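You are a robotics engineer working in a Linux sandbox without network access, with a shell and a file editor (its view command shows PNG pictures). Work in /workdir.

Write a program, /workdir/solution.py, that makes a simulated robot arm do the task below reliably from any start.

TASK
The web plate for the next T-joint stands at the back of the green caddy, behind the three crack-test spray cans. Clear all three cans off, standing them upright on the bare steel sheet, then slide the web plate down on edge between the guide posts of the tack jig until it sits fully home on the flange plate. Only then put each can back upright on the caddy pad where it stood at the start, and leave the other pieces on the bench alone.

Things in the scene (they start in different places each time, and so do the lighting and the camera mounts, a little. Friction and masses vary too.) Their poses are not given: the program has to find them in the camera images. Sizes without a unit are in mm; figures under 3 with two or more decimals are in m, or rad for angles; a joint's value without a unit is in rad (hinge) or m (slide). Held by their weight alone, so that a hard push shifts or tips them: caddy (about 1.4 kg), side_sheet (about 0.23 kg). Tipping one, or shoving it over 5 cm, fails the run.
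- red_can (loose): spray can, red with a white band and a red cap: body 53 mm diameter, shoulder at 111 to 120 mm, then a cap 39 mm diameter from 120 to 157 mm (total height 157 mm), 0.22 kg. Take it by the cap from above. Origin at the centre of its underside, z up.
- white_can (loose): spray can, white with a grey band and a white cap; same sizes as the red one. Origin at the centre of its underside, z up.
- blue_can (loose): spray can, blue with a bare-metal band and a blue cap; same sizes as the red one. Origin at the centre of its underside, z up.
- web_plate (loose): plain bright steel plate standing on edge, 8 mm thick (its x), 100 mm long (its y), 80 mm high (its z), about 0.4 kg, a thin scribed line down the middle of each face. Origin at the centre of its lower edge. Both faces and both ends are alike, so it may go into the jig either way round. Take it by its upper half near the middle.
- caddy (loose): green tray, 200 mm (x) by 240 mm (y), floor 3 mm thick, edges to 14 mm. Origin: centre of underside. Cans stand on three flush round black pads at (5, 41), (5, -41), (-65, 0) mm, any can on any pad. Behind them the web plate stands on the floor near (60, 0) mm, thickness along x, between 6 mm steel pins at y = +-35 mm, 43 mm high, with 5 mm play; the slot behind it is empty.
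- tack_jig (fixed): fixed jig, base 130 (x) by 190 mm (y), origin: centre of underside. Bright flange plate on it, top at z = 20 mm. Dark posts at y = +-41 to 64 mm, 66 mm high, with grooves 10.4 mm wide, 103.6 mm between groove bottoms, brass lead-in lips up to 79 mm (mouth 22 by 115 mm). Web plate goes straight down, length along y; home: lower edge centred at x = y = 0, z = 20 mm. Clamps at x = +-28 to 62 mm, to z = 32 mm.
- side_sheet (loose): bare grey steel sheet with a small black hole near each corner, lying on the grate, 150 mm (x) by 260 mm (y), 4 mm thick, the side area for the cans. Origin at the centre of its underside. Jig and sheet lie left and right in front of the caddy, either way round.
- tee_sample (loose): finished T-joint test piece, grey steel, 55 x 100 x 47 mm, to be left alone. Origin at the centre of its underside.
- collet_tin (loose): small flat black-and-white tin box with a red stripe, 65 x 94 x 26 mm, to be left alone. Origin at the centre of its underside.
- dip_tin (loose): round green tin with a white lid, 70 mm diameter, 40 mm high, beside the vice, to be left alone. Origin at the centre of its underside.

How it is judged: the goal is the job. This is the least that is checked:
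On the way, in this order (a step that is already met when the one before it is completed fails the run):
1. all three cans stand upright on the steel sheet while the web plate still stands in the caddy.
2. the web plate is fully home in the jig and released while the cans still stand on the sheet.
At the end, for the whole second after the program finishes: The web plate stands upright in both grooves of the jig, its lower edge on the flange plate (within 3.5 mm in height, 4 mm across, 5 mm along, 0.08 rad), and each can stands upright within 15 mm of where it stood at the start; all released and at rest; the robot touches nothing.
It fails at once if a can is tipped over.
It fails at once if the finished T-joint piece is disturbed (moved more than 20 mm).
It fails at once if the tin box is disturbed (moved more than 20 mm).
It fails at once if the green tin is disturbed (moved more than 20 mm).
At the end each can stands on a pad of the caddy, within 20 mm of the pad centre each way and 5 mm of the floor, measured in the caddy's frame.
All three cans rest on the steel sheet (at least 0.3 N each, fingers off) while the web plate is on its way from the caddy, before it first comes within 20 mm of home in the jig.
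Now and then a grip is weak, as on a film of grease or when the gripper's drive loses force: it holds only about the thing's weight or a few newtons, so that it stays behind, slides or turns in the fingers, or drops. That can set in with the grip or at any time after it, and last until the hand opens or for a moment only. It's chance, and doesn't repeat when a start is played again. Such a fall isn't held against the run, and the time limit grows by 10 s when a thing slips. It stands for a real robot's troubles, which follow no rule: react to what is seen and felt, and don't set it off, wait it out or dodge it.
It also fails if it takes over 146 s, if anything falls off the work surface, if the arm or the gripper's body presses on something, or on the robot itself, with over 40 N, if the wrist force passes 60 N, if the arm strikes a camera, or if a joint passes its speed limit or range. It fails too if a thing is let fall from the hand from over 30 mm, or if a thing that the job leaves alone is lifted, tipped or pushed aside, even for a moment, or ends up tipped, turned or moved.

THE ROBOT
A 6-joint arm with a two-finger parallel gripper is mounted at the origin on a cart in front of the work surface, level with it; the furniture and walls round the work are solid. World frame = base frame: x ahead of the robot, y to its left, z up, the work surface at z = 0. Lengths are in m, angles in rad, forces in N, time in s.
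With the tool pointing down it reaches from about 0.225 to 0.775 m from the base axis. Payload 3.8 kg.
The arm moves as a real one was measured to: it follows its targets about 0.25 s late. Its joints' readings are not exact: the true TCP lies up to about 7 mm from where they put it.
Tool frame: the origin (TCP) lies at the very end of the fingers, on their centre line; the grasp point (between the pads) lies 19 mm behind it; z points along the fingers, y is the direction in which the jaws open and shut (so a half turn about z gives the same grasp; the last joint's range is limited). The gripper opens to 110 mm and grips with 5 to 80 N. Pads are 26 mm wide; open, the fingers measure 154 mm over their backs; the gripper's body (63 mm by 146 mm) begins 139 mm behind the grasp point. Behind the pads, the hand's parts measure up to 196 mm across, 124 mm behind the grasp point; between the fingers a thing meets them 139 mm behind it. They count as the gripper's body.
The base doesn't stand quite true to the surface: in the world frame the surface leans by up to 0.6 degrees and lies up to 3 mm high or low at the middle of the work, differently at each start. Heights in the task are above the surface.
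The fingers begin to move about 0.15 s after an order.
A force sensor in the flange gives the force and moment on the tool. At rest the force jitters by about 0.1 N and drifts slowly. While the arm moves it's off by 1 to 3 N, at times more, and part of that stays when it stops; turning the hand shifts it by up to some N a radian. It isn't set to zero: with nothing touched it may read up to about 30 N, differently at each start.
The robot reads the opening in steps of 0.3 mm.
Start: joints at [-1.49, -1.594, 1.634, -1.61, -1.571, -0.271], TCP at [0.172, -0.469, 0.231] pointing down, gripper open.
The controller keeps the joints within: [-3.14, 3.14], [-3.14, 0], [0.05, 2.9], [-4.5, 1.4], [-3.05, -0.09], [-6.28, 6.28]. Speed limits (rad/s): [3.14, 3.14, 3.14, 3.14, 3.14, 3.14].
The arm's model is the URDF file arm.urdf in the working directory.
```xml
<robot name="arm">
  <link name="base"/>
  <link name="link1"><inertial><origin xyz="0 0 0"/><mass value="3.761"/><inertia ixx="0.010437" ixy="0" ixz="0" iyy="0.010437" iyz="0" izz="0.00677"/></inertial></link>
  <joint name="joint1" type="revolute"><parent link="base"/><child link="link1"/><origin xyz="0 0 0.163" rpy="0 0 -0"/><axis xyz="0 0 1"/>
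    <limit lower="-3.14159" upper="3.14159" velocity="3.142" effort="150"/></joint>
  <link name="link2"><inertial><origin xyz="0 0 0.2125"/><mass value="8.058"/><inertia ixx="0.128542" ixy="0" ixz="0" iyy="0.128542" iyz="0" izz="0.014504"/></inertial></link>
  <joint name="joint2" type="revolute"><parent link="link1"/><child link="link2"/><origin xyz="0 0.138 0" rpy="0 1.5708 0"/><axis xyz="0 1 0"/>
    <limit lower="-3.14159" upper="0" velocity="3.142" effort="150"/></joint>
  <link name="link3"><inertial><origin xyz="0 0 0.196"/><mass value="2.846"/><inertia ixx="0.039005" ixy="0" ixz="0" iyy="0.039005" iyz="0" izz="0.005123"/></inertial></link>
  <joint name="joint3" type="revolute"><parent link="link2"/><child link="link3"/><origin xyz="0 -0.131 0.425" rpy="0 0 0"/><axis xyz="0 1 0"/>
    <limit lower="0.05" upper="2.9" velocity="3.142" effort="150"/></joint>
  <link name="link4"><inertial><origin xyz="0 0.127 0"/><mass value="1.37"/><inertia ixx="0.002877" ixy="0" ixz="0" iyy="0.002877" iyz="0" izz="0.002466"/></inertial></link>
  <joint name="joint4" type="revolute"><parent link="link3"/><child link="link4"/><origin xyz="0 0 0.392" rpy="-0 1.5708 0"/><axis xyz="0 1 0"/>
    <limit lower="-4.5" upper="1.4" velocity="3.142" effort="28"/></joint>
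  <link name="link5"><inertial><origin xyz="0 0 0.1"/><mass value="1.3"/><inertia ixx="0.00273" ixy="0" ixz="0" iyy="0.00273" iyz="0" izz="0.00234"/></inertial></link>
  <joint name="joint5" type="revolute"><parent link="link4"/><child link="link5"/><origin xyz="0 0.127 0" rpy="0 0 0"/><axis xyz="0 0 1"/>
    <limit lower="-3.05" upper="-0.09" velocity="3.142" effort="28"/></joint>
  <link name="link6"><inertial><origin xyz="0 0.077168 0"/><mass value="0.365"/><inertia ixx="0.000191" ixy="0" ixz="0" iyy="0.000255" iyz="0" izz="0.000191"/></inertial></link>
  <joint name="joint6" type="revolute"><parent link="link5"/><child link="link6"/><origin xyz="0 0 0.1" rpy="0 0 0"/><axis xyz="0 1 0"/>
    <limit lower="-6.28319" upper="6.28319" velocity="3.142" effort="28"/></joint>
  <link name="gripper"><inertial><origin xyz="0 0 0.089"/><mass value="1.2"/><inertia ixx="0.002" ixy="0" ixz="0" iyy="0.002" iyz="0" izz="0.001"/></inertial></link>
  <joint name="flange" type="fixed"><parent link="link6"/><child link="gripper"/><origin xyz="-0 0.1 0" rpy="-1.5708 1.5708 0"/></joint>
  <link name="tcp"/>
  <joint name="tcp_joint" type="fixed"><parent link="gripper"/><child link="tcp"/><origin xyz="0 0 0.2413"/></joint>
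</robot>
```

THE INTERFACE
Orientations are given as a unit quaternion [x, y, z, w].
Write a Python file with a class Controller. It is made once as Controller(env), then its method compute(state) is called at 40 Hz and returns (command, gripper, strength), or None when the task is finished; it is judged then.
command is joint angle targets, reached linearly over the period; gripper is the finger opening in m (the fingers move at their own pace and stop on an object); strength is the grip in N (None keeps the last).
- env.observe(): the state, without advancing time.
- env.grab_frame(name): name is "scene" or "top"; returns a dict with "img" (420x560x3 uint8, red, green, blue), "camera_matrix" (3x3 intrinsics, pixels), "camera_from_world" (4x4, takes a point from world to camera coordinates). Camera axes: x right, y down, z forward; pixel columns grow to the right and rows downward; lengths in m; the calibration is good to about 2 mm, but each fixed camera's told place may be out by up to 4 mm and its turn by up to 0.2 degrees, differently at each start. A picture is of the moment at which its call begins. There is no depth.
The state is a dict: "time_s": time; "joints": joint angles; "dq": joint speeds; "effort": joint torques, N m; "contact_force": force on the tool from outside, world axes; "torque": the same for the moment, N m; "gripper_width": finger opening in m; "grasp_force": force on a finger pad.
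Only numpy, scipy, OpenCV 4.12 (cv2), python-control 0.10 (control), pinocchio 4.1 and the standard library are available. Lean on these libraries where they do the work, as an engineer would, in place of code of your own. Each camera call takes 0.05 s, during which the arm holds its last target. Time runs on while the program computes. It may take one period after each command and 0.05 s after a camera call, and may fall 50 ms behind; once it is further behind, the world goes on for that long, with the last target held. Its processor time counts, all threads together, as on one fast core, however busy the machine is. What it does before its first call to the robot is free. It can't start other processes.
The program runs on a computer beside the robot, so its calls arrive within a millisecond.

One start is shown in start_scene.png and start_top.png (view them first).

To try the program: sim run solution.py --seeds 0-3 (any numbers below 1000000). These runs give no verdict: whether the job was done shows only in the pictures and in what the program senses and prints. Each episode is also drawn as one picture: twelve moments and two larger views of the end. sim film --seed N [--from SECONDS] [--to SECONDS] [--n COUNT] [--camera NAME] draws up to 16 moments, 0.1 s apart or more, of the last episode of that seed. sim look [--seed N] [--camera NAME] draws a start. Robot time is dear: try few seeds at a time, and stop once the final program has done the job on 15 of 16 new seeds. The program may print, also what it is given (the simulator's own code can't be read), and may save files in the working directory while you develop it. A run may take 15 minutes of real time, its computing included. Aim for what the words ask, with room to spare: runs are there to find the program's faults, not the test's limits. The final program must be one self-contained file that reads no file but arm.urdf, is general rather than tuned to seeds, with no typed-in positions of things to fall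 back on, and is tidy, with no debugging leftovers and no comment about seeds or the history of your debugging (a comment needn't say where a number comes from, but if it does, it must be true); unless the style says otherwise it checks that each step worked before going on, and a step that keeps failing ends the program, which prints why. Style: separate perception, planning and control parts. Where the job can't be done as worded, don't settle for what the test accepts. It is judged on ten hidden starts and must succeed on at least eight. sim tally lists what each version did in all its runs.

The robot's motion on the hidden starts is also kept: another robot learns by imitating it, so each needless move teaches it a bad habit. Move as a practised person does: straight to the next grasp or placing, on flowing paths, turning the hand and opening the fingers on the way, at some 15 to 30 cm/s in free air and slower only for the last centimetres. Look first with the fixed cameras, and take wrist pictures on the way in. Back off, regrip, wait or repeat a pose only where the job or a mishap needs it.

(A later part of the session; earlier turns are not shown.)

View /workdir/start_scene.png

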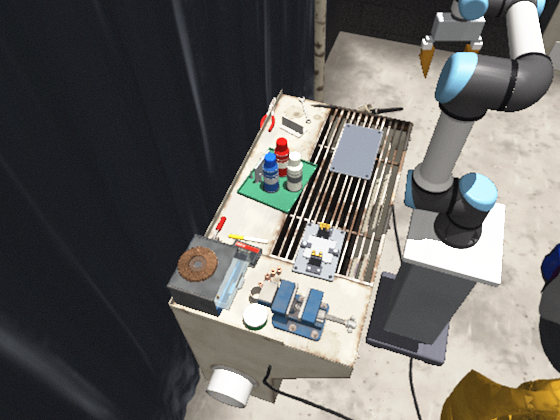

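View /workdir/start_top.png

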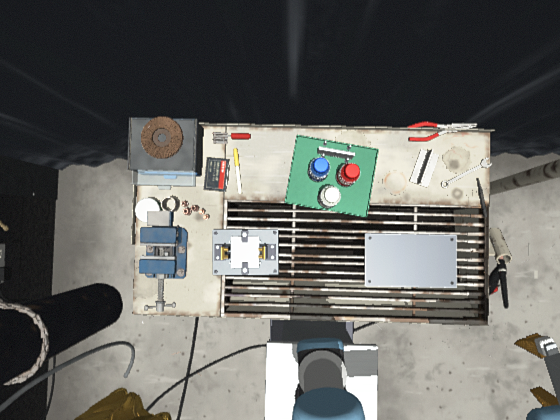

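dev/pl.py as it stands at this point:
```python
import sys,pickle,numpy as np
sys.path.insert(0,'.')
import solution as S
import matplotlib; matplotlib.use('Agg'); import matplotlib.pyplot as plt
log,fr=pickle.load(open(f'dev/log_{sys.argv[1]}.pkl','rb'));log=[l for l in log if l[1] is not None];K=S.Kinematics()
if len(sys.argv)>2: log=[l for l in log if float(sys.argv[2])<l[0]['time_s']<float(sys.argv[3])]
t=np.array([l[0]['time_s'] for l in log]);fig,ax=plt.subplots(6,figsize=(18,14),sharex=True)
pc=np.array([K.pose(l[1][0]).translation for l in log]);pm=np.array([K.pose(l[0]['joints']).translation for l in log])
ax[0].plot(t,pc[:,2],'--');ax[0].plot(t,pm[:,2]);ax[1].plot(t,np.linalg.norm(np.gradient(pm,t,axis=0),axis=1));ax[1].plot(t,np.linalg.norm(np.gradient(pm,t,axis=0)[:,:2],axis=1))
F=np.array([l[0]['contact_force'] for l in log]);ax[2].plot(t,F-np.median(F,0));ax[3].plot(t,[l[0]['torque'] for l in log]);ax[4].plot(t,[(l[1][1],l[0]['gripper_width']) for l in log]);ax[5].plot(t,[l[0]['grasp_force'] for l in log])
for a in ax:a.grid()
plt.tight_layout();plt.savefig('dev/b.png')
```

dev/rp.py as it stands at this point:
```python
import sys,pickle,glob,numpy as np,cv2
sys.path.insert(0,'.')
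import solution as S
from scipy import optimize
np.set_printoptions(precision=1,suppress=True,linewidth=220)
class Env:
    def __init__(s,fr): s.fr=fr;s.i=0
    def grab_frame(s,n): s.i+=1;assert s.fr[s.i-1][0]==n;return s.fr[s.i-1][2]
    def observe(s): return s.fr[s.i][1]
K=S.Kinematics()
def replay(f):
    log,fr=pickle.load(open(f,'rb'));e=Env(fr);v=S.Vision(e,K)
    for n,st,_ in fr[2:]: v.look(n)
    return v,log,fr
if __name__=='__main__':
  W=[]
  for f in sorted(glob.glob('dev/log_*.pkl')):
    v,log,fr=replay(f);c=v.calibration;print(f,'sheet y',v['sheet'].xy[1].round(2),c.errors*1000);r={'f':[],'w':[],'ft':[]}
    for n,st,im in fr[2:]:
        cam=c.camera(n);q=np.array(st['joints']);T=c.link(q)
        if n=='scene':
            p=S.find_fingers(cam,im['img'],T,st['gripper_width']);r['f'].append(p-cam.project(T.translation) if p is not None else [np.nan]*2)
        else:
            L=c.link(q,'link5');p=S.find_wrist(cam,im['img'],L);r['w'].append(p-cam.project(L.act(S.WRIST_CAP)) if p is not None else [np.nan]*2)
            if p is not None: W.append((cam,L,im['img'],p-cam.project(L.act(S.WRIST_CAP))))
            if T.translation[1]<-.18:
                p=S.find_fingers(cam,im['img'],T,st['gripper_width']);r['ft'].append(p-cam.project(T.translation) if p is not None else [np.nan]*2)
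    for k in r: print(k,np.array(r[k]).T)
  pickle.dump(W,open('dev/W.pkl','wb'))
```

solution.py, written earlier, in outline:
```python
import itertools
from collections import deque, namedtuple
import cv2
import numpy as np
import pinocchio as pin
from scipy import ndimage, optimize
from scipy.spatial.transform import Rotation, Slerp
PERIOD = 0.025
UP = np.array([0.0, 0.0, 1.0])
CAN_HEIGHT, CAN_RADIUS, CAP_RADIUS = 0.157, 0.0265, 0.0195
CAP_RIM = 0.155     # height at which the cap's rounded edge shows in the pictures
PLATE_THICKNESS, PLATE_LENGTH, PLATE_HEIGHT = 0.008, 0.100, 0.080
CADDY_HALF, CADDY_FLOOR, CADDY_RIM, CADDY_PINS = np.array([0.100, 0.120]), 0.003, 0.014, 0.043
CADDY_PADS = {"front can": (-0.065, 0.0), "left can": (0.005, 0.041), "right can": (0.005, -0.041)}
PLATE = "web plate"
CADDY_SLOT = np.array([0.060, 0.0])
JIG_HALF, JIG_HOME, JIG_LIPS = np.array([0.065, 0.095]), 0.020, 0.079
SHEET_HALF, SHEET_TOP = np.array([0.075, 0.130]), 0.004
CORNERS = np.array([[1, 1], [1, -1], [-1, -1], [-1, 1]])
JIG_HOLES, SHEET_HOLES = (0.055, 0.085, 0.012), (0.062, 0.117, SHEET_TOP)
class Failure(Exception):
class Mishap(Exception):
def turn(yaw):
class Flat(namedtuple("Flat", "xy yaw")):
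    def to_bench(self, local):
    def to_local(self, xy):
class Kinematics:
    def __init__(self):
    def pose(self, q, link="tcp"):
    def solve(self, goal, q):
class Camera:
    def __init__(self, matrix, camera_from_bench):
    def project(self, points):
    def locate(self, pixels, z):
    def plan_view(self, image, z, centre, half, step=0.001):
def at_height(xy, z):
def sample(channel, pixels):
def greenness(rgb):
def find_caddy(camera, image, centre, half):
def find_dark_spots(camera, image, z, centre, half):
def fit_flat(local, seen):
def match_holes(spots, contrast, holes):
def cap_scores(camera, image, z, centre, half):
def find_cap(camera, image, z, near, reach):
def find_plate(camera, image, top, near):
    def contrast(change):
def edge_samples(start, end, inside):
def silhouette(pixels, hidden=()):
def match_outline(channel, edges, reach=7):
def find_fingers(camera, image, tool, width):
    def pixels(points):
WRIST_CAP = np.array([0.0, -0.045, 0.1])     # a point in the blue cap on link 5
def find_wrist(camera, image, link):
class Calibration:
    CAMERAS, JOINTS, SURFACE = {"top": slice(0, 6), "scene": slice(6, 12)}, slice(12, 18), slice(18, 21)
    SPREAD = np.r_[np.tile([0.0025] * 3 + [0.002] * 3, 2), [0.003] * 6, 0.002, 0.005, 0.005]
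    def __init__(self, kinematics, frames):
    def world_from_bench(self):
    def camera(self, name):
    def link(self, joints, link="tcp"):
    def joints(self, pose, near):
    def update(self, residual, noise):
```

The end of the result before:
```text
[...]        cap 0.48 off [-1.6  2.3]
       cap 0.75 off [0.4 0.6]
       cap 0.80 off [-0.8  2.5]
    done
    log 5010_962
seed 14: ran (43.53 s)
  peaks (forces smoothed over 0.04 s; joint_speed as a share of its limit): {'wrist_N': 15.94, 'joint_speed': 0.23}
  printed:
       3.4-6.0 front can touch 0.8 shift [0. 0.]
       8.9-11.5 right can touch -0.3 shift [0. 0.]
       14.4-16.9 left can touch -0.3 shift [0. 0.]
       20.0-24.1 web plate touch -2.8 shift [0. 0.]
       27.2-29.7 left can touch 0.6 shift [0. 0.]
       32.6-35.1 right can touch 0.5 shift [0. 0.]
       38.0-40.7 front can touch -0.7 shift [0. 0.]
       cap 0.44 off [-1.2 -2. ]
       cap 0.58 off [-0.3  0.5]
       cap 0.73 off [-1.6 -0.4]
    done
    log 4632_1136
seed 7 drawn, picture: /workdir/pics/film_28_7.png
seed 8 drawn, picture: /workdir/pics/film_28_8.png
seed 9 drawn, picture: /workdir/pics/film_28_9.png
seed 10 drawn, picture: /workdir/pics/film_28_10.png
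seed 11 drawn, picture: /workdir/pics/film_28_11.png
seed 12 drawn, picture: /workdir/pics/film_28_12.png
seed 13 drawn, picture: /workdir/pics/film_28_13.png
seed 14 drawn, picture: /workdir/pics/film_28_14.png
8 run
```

```bash
cd /workdir; python dev/pl.py 4893_1146 18.5 24.5; sim film --seed 7 --from 19.3 --to 23.8 --n 16 --camera scene
```

View /workdir/dev/b.png

```text
picture: /workdir/pics/part_0_7.png
```

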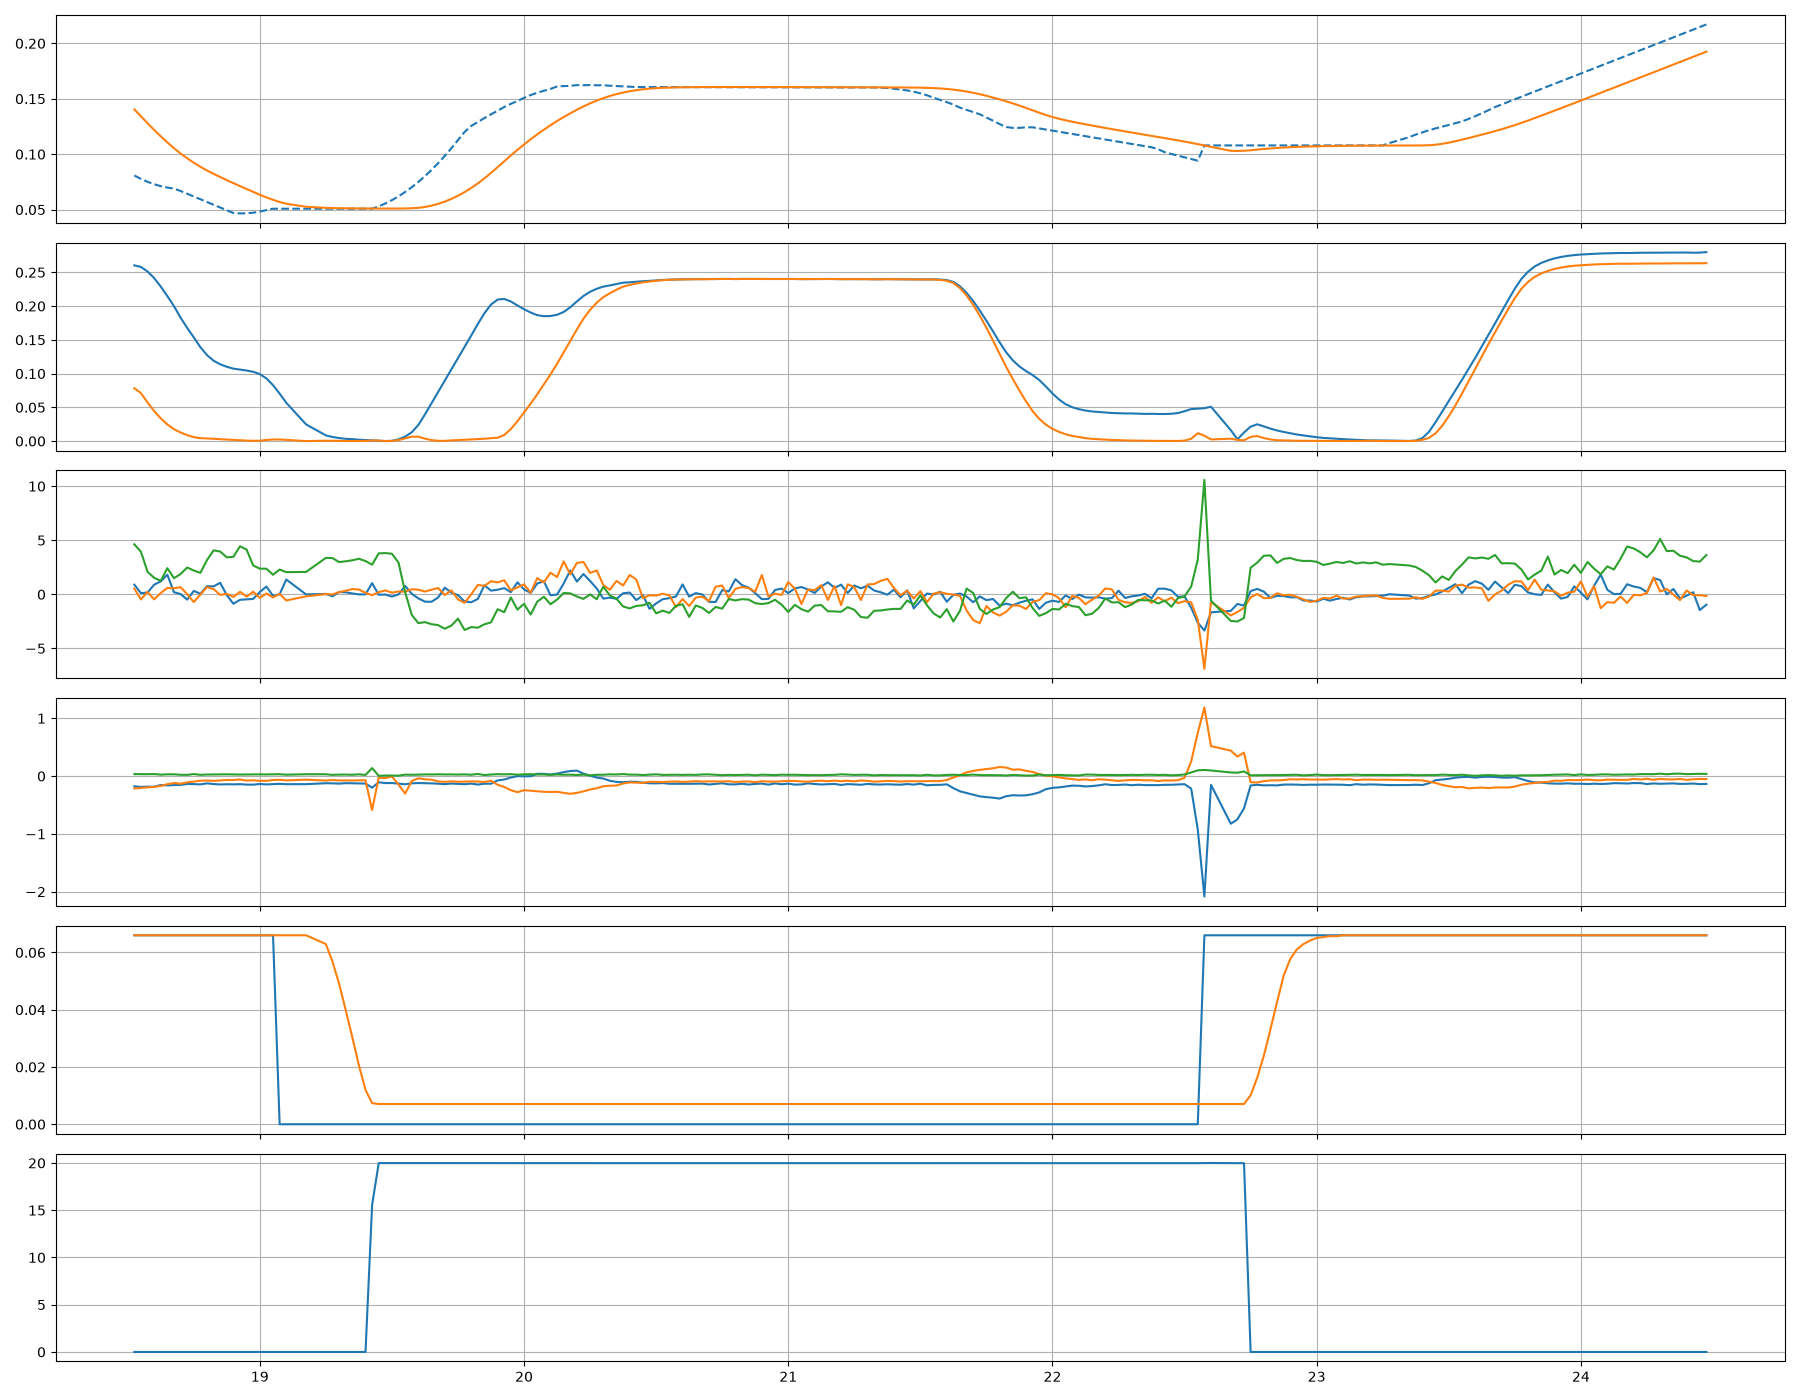

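View /workdir/pics/part_0_7.png

```bash
cd /workdir; cat > dev/ins.py <<'E'
import sys,pickle,glob,numpy as np
sys.path.insert(0,'.')
import solution as S
import matplotlib; matplotlib.use('Agg'); import matplotlib.pyplot as plt
K=S.Kinematics();fs=[f'dev/log_{a}.pkl' for a in sys.argv[1:]];fig,ax=plt.subplots((len(fs)+1)//2,2,figsize=(18,14),squeeze=False)
for f,a in zip(fs,ax.ravel()):
    log,fr=pickle.load(open(f,'rb'));I=[i for i,l in enumerate(log) if .004<l[0]['gripper_width']<.009 and l[0]['grasp_force']>5]
    L=log[I[-1]-85:I[-1]+8];t=[l[0]['time_s'] for l in L];F=np.array([l[0]['contact_force'] for l in L]);z=np.array([K.pose(l[0]['joints']).translation[2] for l in L])
    a.plot(t,F-np.median(F[:20],0));a.plot(t,(z-z.min())*200,'k');a.set_title(f);a.grid()
plt.tight_layout();plt.savefig('dev/b.png')
E
python dev/ins.py 4730_1231 4749_1136 4912_1068 4662_1176 4660_1132 5010_962 4632_1136 4696_1028
```

View /workdir/dev/b.png

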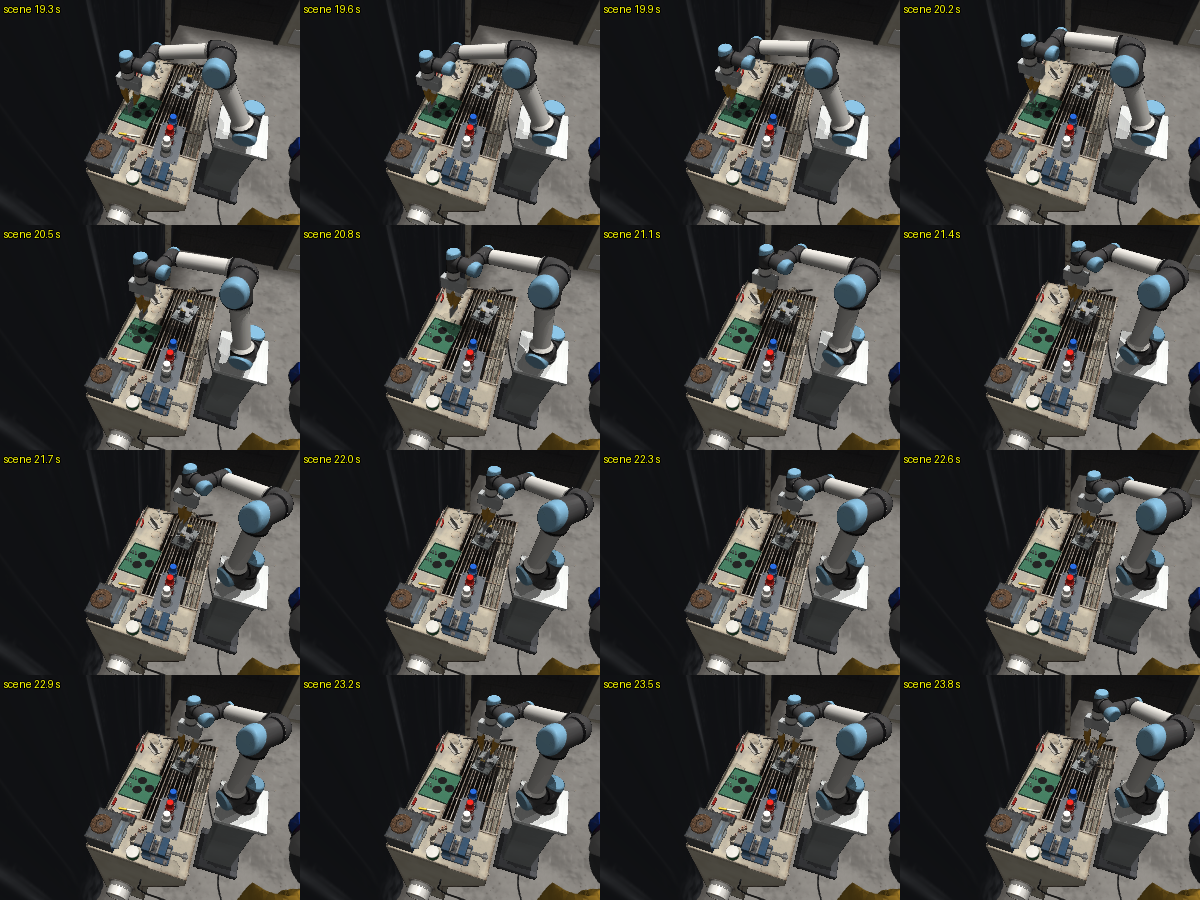

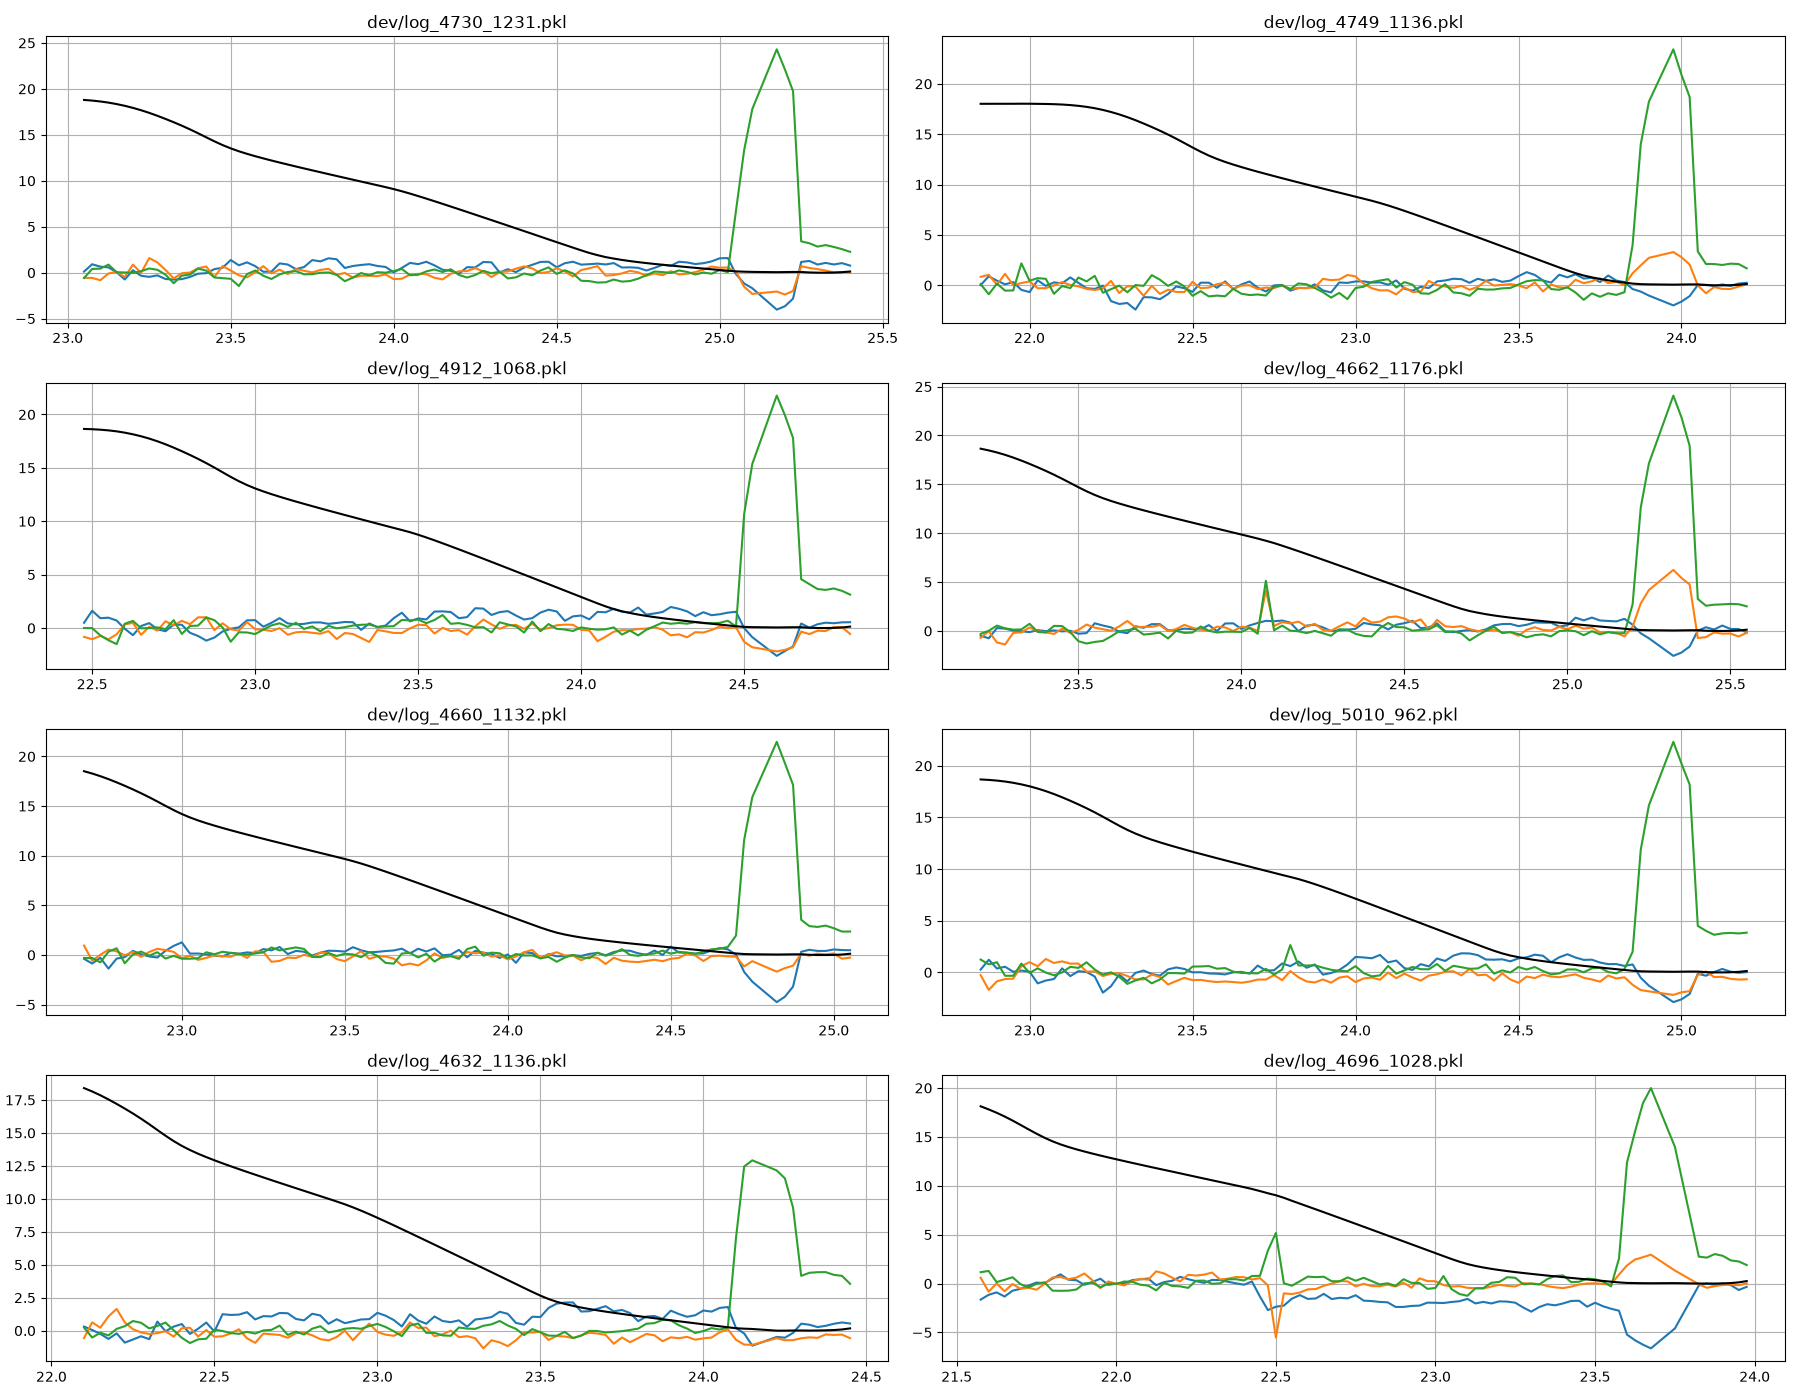

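```bash
cd /workdir; cat > dev/tz.py <<'E'
from rp import *
out=[]
for f in sorted(glob.glob('dev/log_*.pkl')):
    log,fr=pickle.load(open(f,'rb'));g=np.array([l[0]['grasp_force'] for l in log]);o=np.array([l[1][1] if l[1] else 1 for l in log]);t=np.array([l[0]['time_s'] for l in log])
    cl=np.where((o[1:]==0)&(o[:-1]>0))[0]+1;op=np.where((o[1:]>0)&(o[:-1]==0))[0]+1
    print(f,[round(g[a+20:b].min(),1) for a,b in zip(cl,op)],end=' ')
    if len(op)<7: print();continue
    r=[]
    for use in(0,1):
        e=Env(fr);v=S.Vision(e,K);c=v.calibration;k=0
        def res(k): return lambda: np.array([c.link(log[op[k]][0]['joints']).translation[2]-c.link(log[cl[k]+3][1][0]).translation[2]-(.001 if k<3 else .017)+.0003])
        for n,st,_ in fr[2:]:
            if st['time_s']>t[op[3]]-1: break
            if use and k<3 and st['time_s']>t[op[k]]: c.update(res(k),.0006);k+=1
            v.look(n)
        r.append(1000*res(3)()[0])
    print(np.array(r));out.append(r)
print(np.mean(out,0),np.std(out,0))
E
python dev/tz.py
```

```text
dev/log_4632_1136.pkl [np.float64(20.0), np.float64(20.0), np.float64(20.0), np.float64(20.0), np.float64(20.0), np.float64(20.0), np.float64(20.0)] [-2.5 -1.7]
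dev/log_4660_1132.pkl [np.float64(20.0), np.float64(20.0), np.float64(20.0), np.float64(20.0), np.float64(20.0), np.float64(20.0), np.float64(20.0)] [-2.4 -1.4]
dev/log_4662_1176.pkl [np.float64(20.0), np.float64(20.0), np.float64(20.0), np.float64(20.0), np.float64(20.0), np.float64(20.0), np.float64(20.0)] [-1.7 -1. ]
dev/log_4696_1028.pkl [np.float64(20.0), np.float64(20.0), np.float64(20.0), np.float64(40.0), np.float64(20.0), np.float64(20.0), np.float64(20.0)] [-2.9 -2.1]
dev/log_4730_1231.pkl [np.float64(20.0), np.float64(20.0), np.float64(20.0), np.float64(20.0), np.float64(20.0), np.float64(20.0), np.float64(20.0)] [-0.2 -0.6]
dev/log_4749_1136.pkl [np.float64(20.0), np.float64(20.0), np.float64(20.0), np.float64(20.0), np.float64(20.0), np.float64(20.0), np.float64(20.0)] [4.  3.5]
dev/log_4759_995.pkl [np.float64(20.0), np.float64(20.0), np.float64(20.0), np.float64(40.0), np.float64(20.0), np.float64(20.0), np.float64(20.0)] [-0.4  0. ]
dev/log_4802_1045.pkl [np.float64(20.0), np.float64(19.9), np.float64(20.0), np.float64(40.0), np.float64(20.0), np.float64(20.0), np.float64(20.0)] [-2.7 -1.3]
dev/log_4878_930.pkl [np.float64(20.0), np.float64(20.0), np.float64(20.0), np.float64(40.0), np.float64(20.0), np.float64(20.0), np.float64(20.0)] [1.1 0.5]
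dev/log_4893_1146.pkl [np.float64(20.0), np.float64(20.0), np.float64(20.0), np.float64(20.0)] 
dev/log_4912_1068.pkl [np.float64(20.0), np.float64(20.0), np.float64(20.0), np.float64(20.0), np.float64(20.0), np.float64(20.0), np.float64(20.0)] [0.4 0.3]
dev/log_4918_1195.pkl [np.float64(20.0), np.float64(20.0), np.float64(20.0), np.float64(40.0), np.float64(20.0), np.float64(20.0), np.float64(20.0)] [-1.5 -1.5]
dev/log_5010_962.pkl [np.float64(20.0), np.float64(20.0), np.float64(20.0), np.float64(20.0), np.float64(20.0), np.float64(20.0), np.float64(20.0)] [ 0.1 -0.1]
dev/log_5035_1164.pkl [np.float64(20.0), np.float64(20.0), np.float64(20.0), np.float64(40.0), np.float64(20.0), np.float64(20.0), np.float64(20.0)] [-0.1 -0. ]
dev/log_5050_1163.pkl [np.float64(20.0), np.float64(20.0), np.float64(20.0), np.float64(40.0), np.float64(20.0), np.float64(20.0), np.float64(20.0)] [ 0.1 -0.4]
[-0.6 -0.4] [1.8 1.3]
```

```bash
cd /workdir; python dev/pl.py 4749_1136 19.5 24.5; cp dev/b.png dev/a.png; cat > dev/sl.py <<'E'
from rp import *
for f in sorted(glob.glob('dev/log_*.pkl')):
    log,fr=pickle.load(open(f,'rb'));F=np.array([l[0]['contact_force'][2] for l in log]);o=np.array([l[1][1] if l[1] else 1 for l in log])
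    op=np.where((o[1:]>0)&(o[:-1]==0))[0]+1
    print(f,np.array([F[b:b+6].max()-np.median(F[b-20:b-4]) for b in op]))
E
python dev/sl.py
```

View /workdir/dev/a.png

```text
dev/log_4632_1136.pkl [17.4 17.7 18.6 12.9 16.3 16.  19. ]
dev/log_4660_1132.pkl [16.7 19.4 19.1 21.3 17.2 15.4 17.1]
dev/log_4662_1176.pkl [19.9 16.6 19.8 24.3 16.5 16.1 18. ]
dev/log_4696_1028.pkl [15.7 16.8 16.8 19.8 16.4 14.3 16.7]
dev/log_4730_1231.pkl [18.1 17.4 18.5 24.8 17.6 15.1 18.1]
dev/log_4749_1136.pkl [17.5 18.2 20.1 23.8 15.  15.7 15.7]
dev/log_4759_995.pkl [16.2 19.  18.7 27.5 15.9 16.8 20.2]
dev/log_4802_1045.pkl [16.2 17.  17.2 20.4 19.  16.5 19.3]
dev/log_4878_930.pkl [16.8 17.1 18.3 22.5 16.7 13.6 17.5]
dev/log_4893_1146.pkl [19.1 21.5 21.3 11.5]
dev/log_4912_1068.pkl [17.9 16.8 20.5 21.7 15.2 15.5 19.4]
dev/log_4918_1195.pkl [23.9 21.7 25.2 34.4 19.  19.6 23.3]
dev/log_5010_962.pkl [17.7 17.9 17.6 22.  14.6 15.5 17.9]
dev/log_5035_1164.pkl [16.3 14.2 17.5 22.2 16.2 14.2 17.7]
dev/log_5050_1163.pkl [16.1 16.1 18.3 22.9 17.3 14.2 16.3]
```

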